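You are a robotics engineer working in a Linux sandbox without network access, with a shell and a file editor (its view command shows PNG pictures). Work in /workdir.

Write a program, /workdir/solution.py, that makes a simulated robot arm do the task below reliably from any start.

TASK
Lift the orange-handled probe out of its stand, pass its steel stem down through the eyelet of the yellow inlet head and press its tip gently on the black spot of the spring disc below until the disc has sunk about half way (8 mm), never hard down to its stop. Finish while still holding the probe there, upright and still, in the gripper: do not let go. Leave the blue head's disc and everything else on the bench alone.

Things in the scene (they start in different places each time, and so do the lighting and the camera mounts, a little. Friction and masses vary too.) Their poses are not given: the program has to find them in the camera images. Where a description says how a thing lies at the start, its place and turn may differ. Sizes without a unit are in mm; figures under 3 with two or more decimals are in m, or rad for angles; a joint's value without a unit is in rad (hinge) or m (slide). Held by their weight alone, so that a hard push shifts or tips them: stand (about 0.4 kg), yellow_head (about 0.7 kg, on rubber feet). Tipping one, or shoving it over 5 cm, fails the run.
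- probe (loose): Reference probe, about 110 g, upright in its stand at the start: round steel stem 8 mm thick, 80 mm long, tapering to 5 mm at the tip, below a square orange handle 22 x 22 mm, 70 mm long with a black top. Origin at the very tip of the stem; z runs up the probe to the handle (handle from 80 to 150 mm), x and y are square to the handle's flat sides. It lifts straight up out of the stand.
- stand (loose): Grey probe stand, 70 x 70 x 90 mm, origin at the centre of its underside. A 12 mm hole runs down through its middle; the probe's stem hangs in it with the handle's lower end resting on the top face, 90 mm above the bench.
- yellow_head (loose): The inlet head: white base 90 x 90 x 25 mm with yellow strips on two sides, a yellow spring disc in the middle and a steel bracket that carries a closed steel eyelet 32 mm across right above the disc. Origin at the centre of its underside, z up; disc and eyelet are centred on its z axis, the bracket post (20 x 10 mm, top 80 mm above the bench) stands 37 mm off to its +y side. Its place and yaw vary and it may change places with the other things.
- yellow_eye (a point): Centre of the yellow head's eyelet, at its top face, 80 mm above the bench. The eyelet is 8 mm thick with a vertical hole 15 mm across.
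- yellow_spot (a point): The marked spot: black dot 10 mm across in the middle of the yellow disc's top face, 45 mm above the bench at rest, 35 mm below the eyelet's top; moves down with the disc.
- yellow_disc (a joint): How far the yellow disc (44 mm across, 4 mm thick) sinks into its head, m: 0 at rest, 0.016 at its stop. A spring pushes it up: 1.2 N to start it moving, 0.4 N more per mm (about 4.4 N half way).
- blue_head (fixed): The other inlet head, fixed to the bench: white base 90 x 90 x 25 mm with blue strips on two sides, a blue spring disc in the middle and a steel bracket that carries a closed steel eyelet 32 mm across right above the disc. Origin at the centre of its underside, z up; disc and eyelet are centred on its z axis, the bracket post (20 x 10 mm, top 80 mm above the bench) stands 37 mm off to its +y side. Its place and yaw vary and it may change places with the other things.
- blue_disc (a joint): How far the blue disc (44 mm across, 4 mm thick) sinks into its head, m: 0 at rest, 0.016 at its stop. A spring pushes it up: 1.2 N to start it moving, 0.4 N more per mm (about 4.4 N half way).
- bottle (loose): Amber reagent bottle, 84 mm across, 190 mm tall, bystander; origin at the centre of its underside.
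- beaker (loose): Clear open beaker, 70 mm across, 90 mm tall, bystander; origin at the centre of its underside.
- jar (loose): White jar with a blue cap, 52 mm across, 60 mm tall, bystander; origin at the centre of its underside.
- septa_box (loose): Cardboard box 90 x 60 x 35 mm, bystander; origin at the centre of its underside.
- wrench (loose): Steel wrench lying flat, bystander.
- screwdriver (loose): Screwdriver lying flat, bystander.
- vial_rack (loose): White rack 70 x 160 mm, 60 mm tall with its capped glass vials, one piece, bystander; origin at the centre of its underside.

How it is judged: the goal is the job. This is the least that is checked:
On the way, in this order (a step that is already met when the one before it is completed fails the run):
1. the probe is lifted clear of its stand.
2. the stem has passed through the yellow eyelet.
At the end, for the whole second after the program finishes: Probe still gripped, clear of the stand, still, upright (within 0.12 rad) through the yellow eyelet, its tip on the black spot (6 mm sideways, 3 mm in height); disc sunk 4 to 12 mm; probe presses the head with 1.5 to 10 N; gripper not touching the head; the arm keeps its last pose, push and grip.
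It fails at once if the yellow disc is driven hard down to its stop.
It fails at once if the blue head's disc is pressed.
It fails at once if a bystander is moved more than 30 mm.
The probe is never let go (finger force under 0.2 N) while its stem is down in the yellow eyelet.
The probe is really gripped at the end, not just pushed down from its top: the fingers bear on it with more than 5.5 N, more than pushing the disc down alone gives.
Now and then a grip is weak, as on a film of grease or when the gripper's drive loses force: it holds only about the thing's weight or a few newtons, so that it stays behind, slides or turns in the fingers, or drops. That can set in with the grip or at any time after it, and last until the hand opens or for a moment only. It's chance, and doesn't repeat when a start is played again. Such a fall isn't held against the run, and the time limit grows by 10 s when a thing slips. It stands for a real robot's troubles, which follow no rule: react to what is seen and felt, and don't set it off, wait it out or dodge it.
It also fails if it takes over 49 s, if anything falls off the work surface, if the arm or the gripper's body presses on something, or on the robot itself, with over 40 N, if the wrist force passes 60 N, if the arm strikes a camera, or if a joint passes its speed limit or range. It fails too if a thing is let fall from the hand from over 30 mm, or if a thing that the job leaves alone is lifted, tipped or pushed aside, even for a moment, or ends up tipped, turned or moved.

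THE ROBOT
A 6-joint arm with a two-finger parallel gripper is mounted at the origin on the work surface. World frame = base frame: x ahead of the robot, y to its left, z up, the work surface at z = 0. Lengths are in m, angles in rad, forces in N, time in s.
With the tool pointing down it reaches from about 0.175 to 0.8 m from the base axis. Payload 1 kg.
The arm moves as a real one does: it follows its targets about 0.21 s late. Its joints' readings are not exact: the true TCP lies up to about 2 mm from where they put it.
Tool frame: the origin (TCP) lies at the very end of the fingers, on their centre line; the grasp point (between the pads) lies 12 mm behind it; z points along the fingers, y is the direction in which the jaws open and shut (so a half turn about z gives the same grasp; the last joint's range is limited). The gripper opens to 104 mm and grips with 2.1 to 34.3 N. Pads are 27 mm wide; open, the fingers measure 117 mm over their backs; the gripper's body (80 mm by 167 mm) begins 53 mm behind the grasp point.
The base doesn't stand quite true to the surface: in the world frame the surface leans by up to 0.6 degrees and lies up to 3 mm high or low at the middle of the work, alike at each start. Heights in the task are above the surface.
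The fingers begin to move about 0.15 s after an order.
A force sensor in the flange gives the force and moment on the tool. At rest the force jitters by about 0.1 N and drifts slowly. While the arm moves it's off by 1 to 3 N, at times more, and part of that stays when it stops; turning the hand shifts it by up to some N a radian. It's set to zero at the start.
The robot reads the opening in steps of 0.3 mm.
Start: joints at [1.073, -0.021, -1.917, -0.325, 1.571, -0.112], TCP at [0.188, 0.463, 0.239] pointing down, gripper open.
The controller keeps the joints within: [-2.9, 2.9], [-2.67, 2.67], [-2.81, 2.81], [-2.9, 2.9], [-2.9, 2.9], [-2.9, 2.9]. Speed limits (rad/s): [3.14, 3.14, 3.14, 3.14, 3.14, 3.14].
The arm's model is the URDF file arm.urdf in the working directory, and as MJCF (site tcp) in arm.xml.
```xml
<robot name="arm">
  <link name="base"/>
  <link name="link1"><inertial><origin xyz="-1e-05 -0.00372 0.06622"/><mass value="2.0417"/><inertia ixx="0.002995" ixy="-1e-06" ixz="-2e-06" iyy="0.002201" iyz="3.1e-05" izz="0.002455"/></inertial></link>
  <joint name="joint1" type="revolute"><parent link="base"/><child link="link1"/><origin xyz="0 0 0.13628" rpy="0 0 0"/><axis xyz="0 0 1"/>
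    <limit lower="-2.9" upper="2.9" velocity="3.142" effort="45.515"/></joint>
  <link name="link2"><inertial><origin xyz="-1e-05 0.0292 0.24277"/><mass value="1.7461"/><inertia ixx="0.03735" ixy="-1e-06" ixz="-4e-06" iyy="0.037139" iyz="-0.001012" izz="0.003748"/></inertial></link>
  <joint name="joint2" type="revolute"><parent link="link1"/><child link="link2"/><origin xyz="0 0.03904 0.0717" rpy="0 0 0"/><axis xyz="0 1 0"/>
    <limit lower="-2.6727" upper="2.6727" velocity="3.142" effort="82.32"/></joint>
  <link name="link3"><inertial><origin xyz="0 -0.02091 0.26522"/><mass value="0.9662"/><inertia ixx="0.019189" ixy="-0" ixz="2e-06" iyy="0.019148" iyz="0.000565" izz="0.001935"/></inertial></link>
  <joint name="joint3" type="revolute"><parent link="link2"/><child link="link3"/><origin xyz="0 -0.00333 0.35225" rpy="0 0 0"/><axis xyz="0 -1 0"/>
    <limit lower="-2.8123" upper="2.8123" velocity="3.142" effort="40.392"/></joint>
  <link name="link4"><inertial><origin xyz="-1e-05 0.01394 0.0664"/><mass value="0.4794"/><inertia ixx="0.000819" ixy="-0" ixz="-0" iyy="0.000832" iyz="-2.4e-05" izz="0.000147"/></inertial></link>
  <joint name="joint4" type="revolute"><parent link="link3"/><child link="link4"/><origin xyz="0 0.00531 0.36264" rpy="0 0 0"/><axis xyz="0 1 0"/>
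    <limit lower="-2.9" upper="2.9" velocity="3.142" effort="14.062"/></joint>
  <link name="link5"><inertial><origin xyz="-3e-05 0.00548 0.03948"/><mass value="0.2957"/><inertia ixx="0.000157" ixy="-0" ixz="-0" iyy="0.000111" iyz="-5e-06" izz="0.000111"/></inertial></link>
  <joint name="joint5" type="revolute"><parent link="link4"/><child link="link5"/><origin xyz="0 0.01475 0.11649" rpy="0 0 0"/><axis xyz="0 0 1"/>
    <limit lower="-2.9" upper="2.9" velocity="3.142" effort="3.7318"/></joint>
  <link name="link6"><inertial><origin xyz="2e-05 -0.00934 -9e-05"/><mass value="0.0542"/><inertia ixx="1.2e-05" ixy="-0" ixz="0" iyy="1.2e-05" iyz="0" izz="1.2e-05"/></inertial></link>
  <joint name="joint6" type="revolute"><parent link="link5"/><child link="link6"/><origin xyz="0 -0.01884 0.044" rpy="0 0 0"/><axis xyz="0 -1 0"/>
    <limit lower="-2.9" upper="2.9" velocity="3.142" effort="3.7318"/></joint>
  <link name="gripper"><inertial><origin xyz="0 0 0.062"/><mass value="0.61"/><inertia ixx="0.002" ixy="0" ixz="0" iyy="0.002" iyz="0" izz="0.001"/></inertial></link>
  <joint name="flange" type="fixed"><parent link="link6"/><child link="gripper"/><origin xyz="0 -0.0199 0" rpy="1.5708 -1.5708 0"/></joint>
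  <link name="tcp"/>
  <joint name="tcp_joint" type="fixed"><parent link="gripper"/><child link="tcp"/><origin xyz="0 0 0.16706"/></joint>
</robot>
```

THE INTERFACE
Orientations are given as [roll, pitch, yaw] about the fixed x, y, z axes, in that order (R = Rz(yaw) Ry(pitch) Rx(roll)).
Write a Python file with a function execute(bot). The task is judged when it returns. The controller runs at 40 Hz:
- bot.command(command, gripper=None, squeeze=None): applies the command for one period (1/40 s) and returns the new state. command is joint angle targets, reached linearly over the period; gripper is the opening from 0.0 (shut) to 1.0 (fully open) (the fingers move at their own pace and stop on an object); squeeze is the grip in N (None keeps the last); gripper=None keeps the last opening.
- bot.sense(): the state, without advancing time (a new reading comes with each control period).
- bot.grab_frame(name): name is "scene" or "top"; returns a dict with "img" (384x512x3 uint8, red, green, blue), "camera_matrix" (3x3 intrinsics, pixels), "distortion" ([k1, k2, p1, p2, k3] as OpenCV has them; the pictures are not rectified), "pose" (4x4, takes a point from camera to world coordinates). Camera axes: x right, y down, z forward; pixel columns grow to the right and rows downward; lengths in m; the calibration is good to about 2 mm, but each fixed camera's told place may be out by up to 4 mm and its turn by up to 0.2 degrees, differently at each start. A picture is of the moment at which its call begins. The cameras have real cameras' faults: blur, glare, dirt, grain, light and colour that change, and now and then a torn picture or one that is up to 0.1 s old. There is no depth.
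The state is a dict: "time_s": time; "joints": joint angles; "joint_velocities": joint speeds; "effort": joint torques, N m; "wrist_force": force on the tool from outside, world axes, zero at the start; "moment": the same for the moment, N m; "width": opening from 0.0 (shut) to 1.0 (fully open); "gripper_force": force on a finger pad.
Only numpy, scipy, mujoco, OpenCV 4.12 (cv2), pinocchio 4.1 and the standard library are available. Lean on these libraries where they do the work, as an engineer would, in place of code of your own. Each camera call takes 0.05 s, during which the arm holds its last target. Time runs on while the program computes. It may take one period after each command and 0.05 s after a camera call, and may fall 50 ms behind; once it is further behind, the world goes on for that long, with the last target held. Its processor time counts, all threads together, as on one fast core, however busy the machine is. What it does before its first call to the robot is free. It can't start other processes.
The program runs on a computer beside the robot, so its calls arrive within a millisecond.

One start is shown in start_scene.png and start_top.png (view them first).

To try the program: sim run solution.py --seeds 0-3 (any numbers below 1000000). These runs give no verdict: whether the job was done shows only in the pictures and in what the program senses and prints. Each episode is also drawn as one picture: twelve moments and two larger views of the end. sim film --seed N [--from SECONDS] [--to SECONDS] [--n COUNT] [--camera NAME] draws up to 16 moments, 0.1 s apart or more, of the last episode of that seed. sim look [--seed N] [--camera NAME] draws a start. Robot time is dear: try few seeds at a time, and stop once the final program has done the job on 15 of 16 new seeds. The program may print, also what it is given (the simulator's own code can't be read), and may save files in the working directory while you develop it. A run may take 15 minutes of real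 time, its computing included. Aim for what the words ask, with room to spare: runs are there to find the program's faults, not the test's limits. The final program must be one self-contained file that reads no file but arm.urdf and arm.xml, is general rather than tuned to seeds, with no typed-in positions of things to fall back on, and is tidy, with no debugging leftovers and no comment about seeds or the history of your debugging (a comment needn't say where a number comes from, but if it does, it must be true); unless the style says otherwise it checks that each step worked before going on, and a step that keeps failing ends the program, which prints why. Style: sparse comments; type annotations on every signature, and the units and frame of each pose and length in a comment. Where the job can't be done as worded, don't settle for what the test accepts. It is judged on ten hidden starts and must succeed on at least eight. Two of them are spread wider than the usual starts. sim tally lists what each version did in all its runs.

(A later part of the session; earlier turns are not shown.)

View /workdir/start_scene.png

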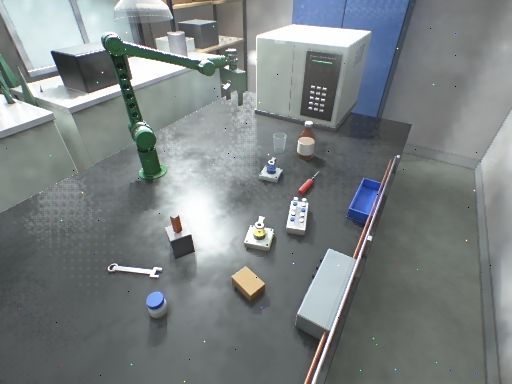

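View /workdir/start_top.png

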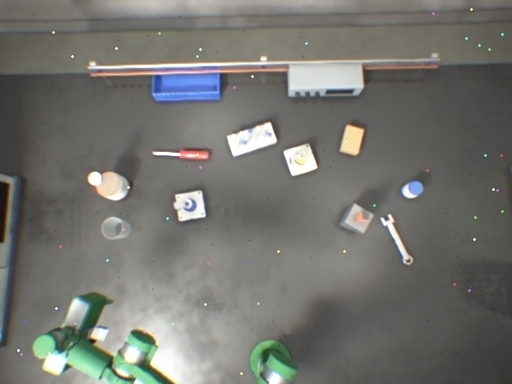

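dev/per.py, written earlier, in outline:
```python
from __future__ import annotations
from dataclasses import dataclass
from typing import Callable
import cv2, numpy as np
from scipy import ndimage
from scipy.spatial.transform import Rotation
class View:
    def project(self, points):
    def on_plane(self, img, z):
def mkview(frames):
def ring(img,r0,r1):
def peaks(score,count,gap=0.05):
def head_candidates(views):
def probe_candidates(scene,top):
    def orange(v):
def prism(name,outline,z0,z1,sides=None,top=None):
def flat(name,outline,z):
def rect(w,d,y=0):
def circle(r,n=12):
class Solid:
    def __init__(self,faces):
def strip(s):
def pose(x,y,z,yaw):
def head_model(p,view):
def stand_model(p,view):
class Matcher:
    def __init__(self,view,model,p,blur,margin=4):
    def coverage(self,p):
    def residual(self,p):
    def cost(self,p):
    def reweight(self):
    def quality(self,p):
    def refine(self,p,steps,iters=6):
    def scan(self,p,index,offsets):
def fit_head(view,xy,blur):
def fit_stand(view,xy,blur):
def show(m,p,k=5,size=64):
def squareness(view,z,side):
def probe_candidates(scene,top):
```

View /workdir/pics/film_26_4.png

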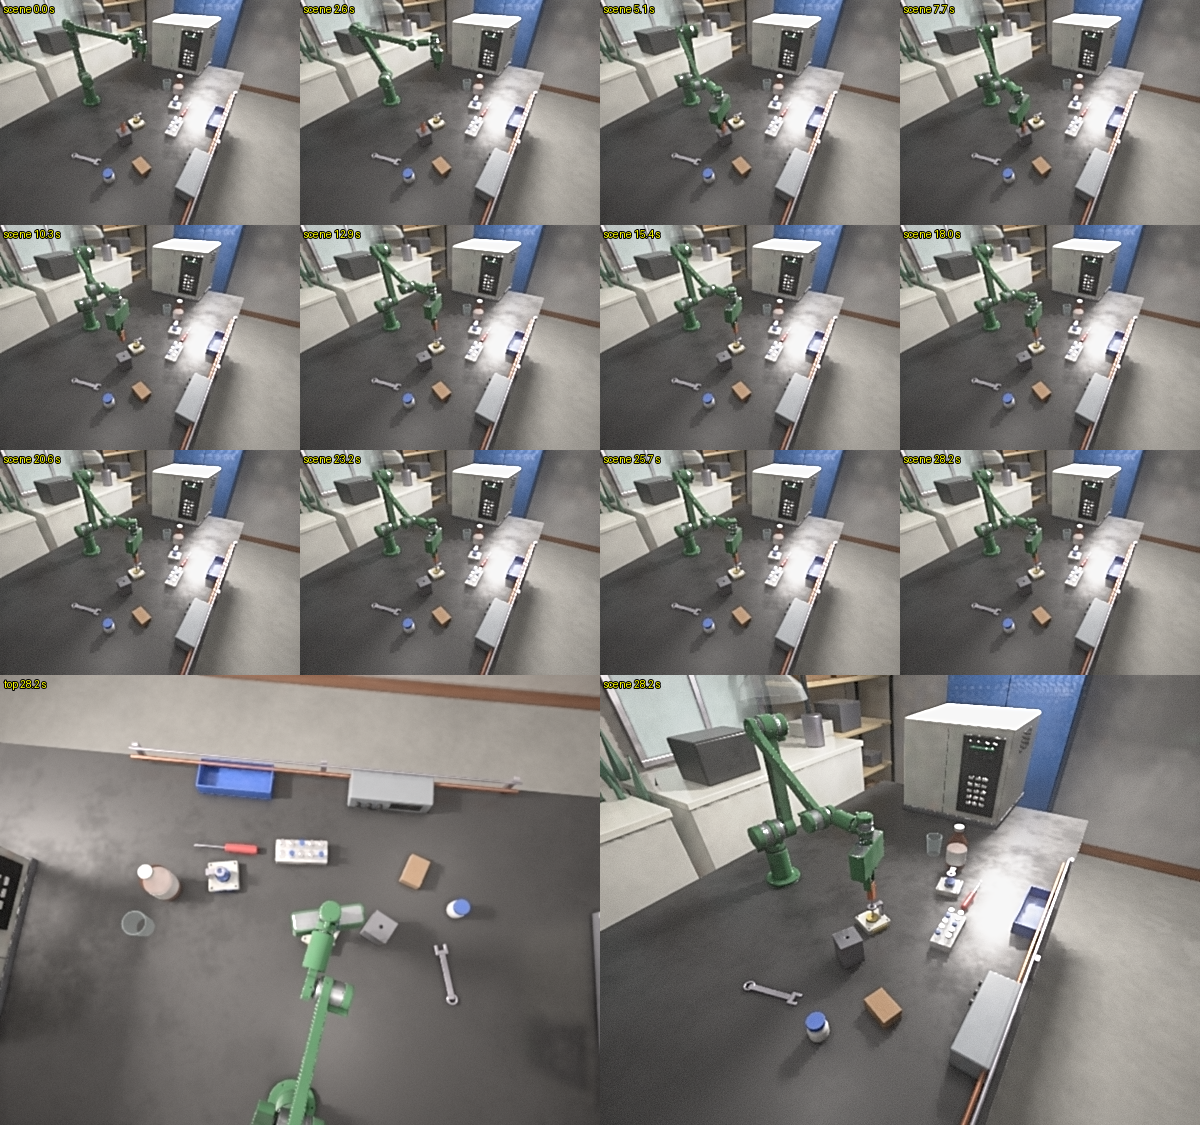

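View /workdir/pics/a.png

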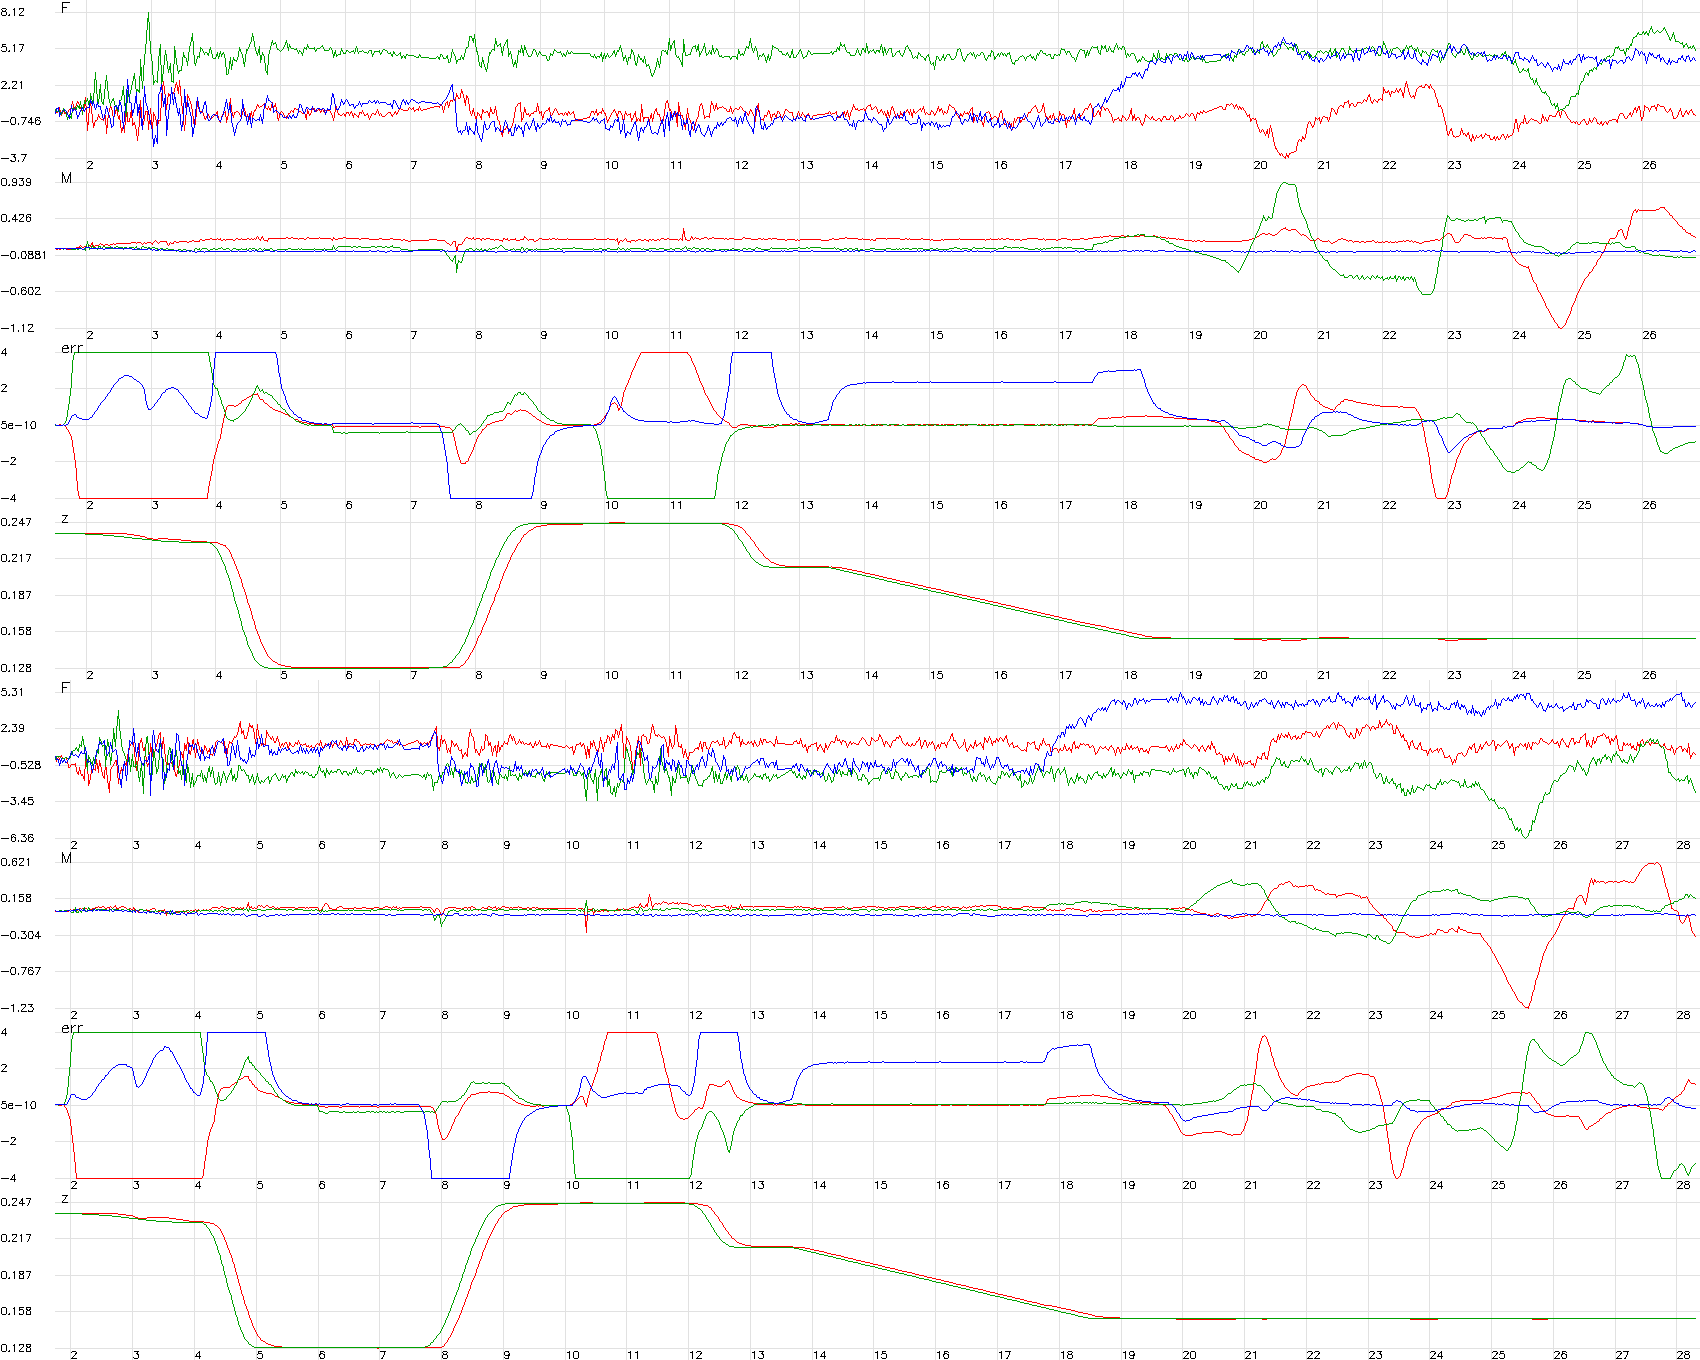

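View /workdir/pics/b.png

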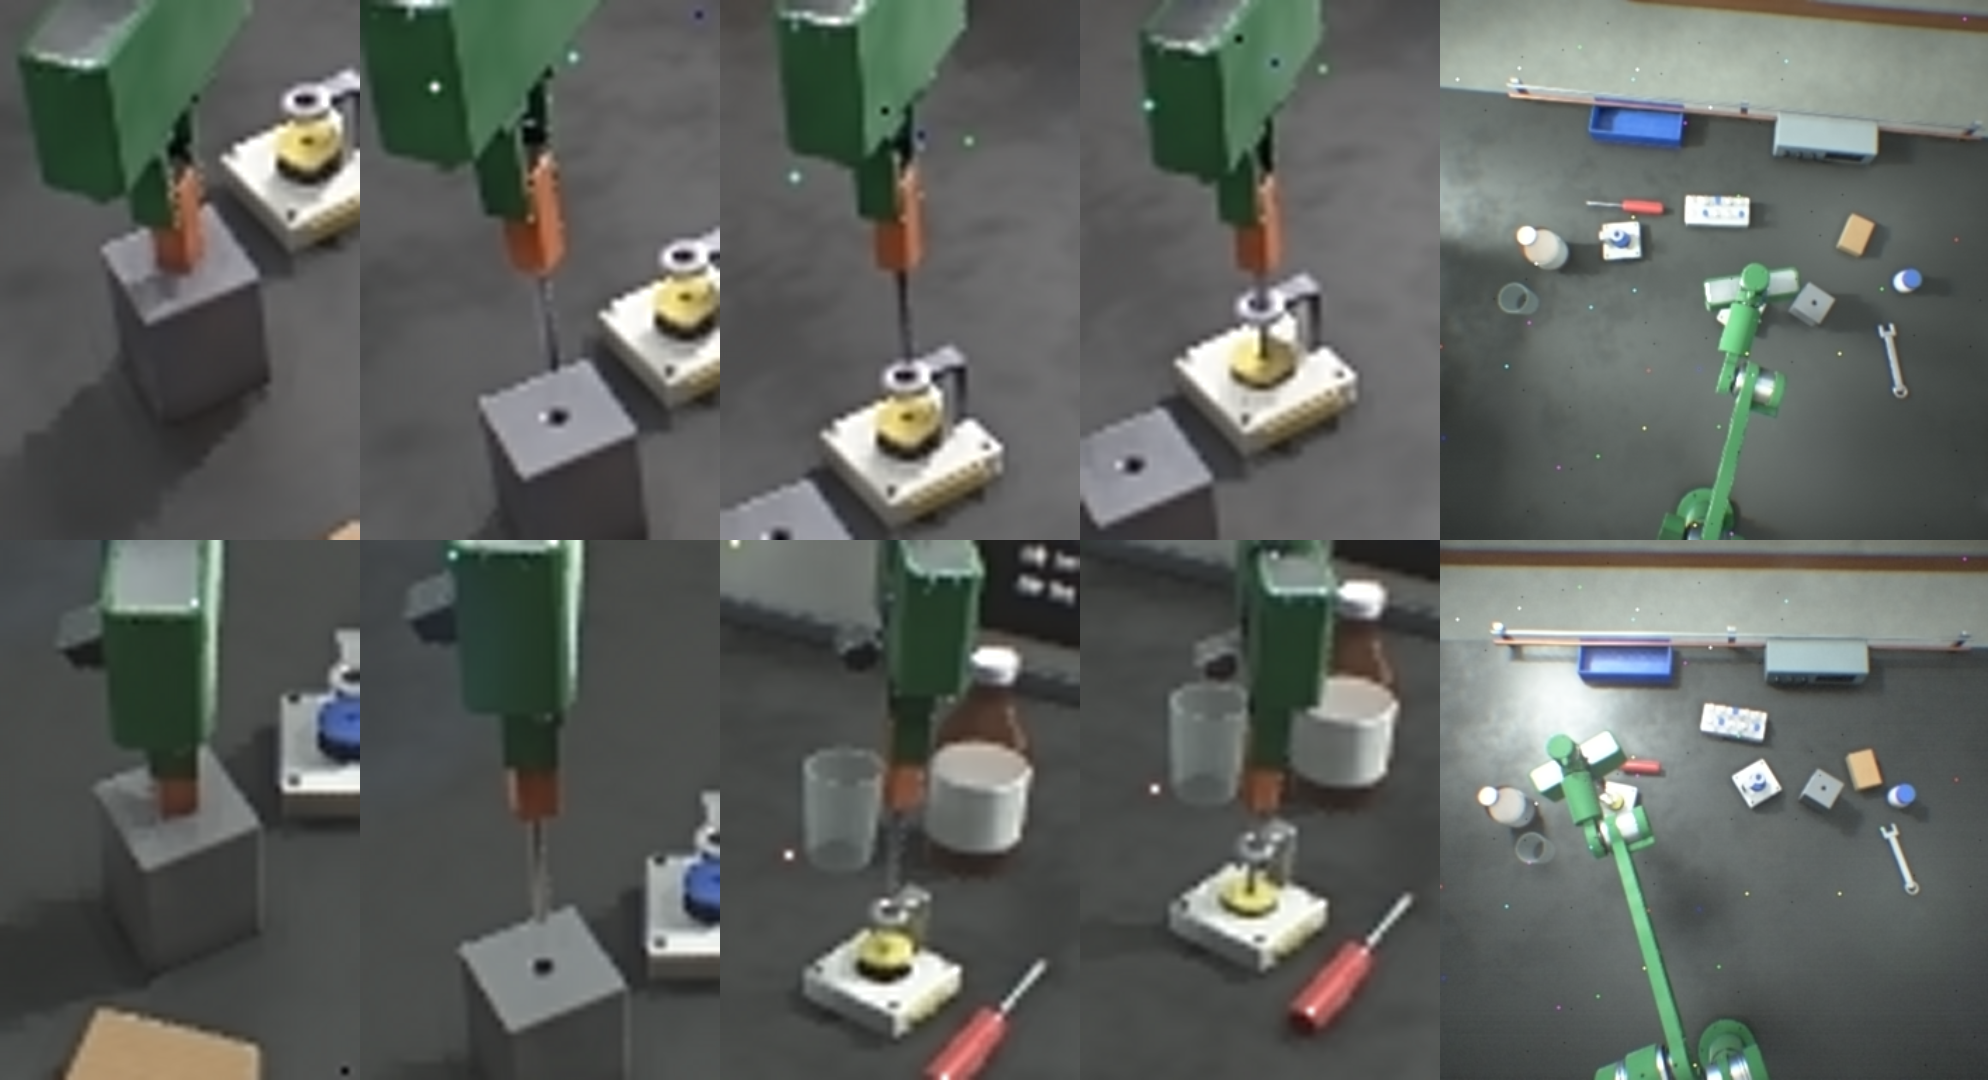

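```bash
cd /workdir; cat > dev/t3.py <<'E'
import pickle
from per import *
out=[]
for s,p in ((21,(.57,.23,.1)),(17,(.6,.19,.04)),(16,(.57,.345,.1)),(11,(.577,-.275,.1))):
    fr=pickle.load(open(f'data/s{s}.pkl','rb'))
    out.append(np.vstack([cv2.resize(cv2.getRectSubPix(v.img,(90,90),tuple(np.round(v.project(np.array(p)))+.5)),None,fx=5,fy=5,interpolation=cv2.INTER_CUBIC) for v in (mkview(fr['scene']),mkview(fr['top']))]))
cv2.imwrite('pics/b.png',np.clip(np.hstack(out),0,255).astype(np.uint8)[...,::-1])
# frame to frame behaviour
for s in range(24):
    fr=pickle.load(open(f'data/s{s:02d}.pkl','rb'))
    print(s,[[ '%.1f/%.0f'%(np.abs(x['img']-mkview(fr[n]).img).mean(),x['img'].mean()) for x in fr[n]] for n in fr])
E
python3 dev/t3.py
```

View /workdir/pics/b.png

```text
0 [['7.6/130', '9.0/131', '10.2/138', '9.6/134', '8.7/131', '7.5/130'], ['1.0/116', '1.0/116', '1.2/116', '1.0/116', '2.6/113', '4.6/111']]
1 [['1.8/131', '2.2/131', '2.3/131', '2.5/131', '2.2/131', '1.7/131'], ['0.6/109', '0.5/109', '1.6/107', '0.5/109', '0.9/108', '0.5/109']]
2 [['1.4/132', '1.5/132', '1.8/132', '1.9/132', '1.5/133', '1.4/132'], ['4.2/101', '4.2/100', '4.3/100', '4.3/101', '4.3/101', '4.0/100']]
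3 [['1.6/131', '1.6/131', '2.0/130', '2.2/131', '1.7/131', '1.5/131'], ['2.1/120', '2.1/120', '2.1/123', '2.0/123', '2.3/120', '2.5/124']]
4 [['4.1/134', '4.2/133', '3.6/134', '4.0/133', '4.7/133'], ['3.6/104', '3.1/104', '3.0/104', '3.7/109', '5.1/111']]
5 [['6.7/133', '6.7/133', '6.6/133', '6.6/133', '6.6/133'], ['1.2/135', '0.3/134', '1.5/132', '0.3/134', '0.3/134']]
6 [['1.5/71', '1.5/71', '1.5/71', '1.5/71', '1.5/71'], ['4.9/112', '7.3/119', '5.7/109', '5.1/115', '5.2/111']]
7 [['0.6/93', '0.5/93', '0.5/93', '0.6/93', '0.6/93'], ['8.5/124', '2.5/113', '4.5/120', '2.6/113', '2.7/112']]
8 [['0.1/136', '0.1/136', '0.1/136', '0.1/136', '0.1/136'], ['4.5/93', '4.2/96', '3.8/96', '4.1/96', '4.6/94']]
9 [['1.2/143', '1.2/143', '1.3/143', '1.3/143', '1.3/143'], ['7.2/172', '5.5/167', '5.5/168', '7.2/163', '5.6/168']]
10 [['0.9/127', '0.9/127', '0.9/127', '0.9/127', '0.9/127'], ['1.2/124', '1.5/125', '1.2/124', '1.2/125', '1.2/124']]
11 [['0.1/116', '0.1/116', '0.1/116', '0.1/116', '0.1/116'], ['14.6/184', '14.0/185', '13.2/182', '14.0/179', '15.5/183']]
12 [['0.7/144', '0.8/144', '0.6/144', '0.8/145', '0.9/145'], ['1.5/133', '1.8/130', '1.2/132', '1.7/133', '1.8/130']]
13 [['1.3/140', '1.3/140', '1.3/140', '1.3/140', '1.3/140'], ['3.2/97', '3.2/97', '4.8/102', '3.1/98', '3.2/97']]
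14 [['13.9/136', '13.1/132', '12.2/131', '11.9/131', '14.5/131'], ['9.9/115', '9.1/113', '8.0/114', '9.2/115', '10.0/119']]
15 [['1.5/108', '1.5/108', '1.4/108', '1.4/108', '1.7/108'], ['0.9/108', '0.9/108', '2.3/110', '1.6/110', '7.0/101']]
16 [['1.2/127', '1.1/127', '1.1/127', '1.1/127', '1.2/127'], ['3.6/119', '3.6/116', '3.9/116', '3.5/119', '3.6/119']]
17 [['1.8/148', '1.7/148', '1.4/148', '1.7/147', '1.7/147'], ['2.9/115', '2.7/116', '2.5/117', '2.7/116', '2.9/115']]
18 [['5.7/112', '5.8/112', '4.7/112', '5.5/112', '6.3/112'], ['0.9/155', '0.9/155', '1.0/155', '7.3/162', '4.5/151']]
19 [['1.6/139', '1.6/139', '1.5/139', '1.6/139', '1.6/139'], ['1.1/99', '4.5/94', '1.1/99', '1.8/96', '1.1/99']]
20 [['0.3/93', '0.3/93', '0.3/93', '0.3/93', '0.3/93'], ['16.6/121', '15.0/119', '14.1/112', '14.5/115', '16.6/113']]
21 [['0.1/95', '0.1/95', '0.1/95', '0.1/95', '0.1/95'], ['1.1/112', '1.1/112', '0.9/112', '4.6/106', '1.1/110']]
22 [['0.1/123', '0.1/123', '0.1/123', '0.1/123', '0.1/123'], ['11.1/108', '10.1/109', '9.4/105', '9.9/102', '11.0/103']]
23 [['1.1/108', '1.0/108', '1.0/108', '1.0/108', '1.1/108'], ['0.7/104', '0.7/104', '4.8/98', '1.0/102', '0.7/104']]
```

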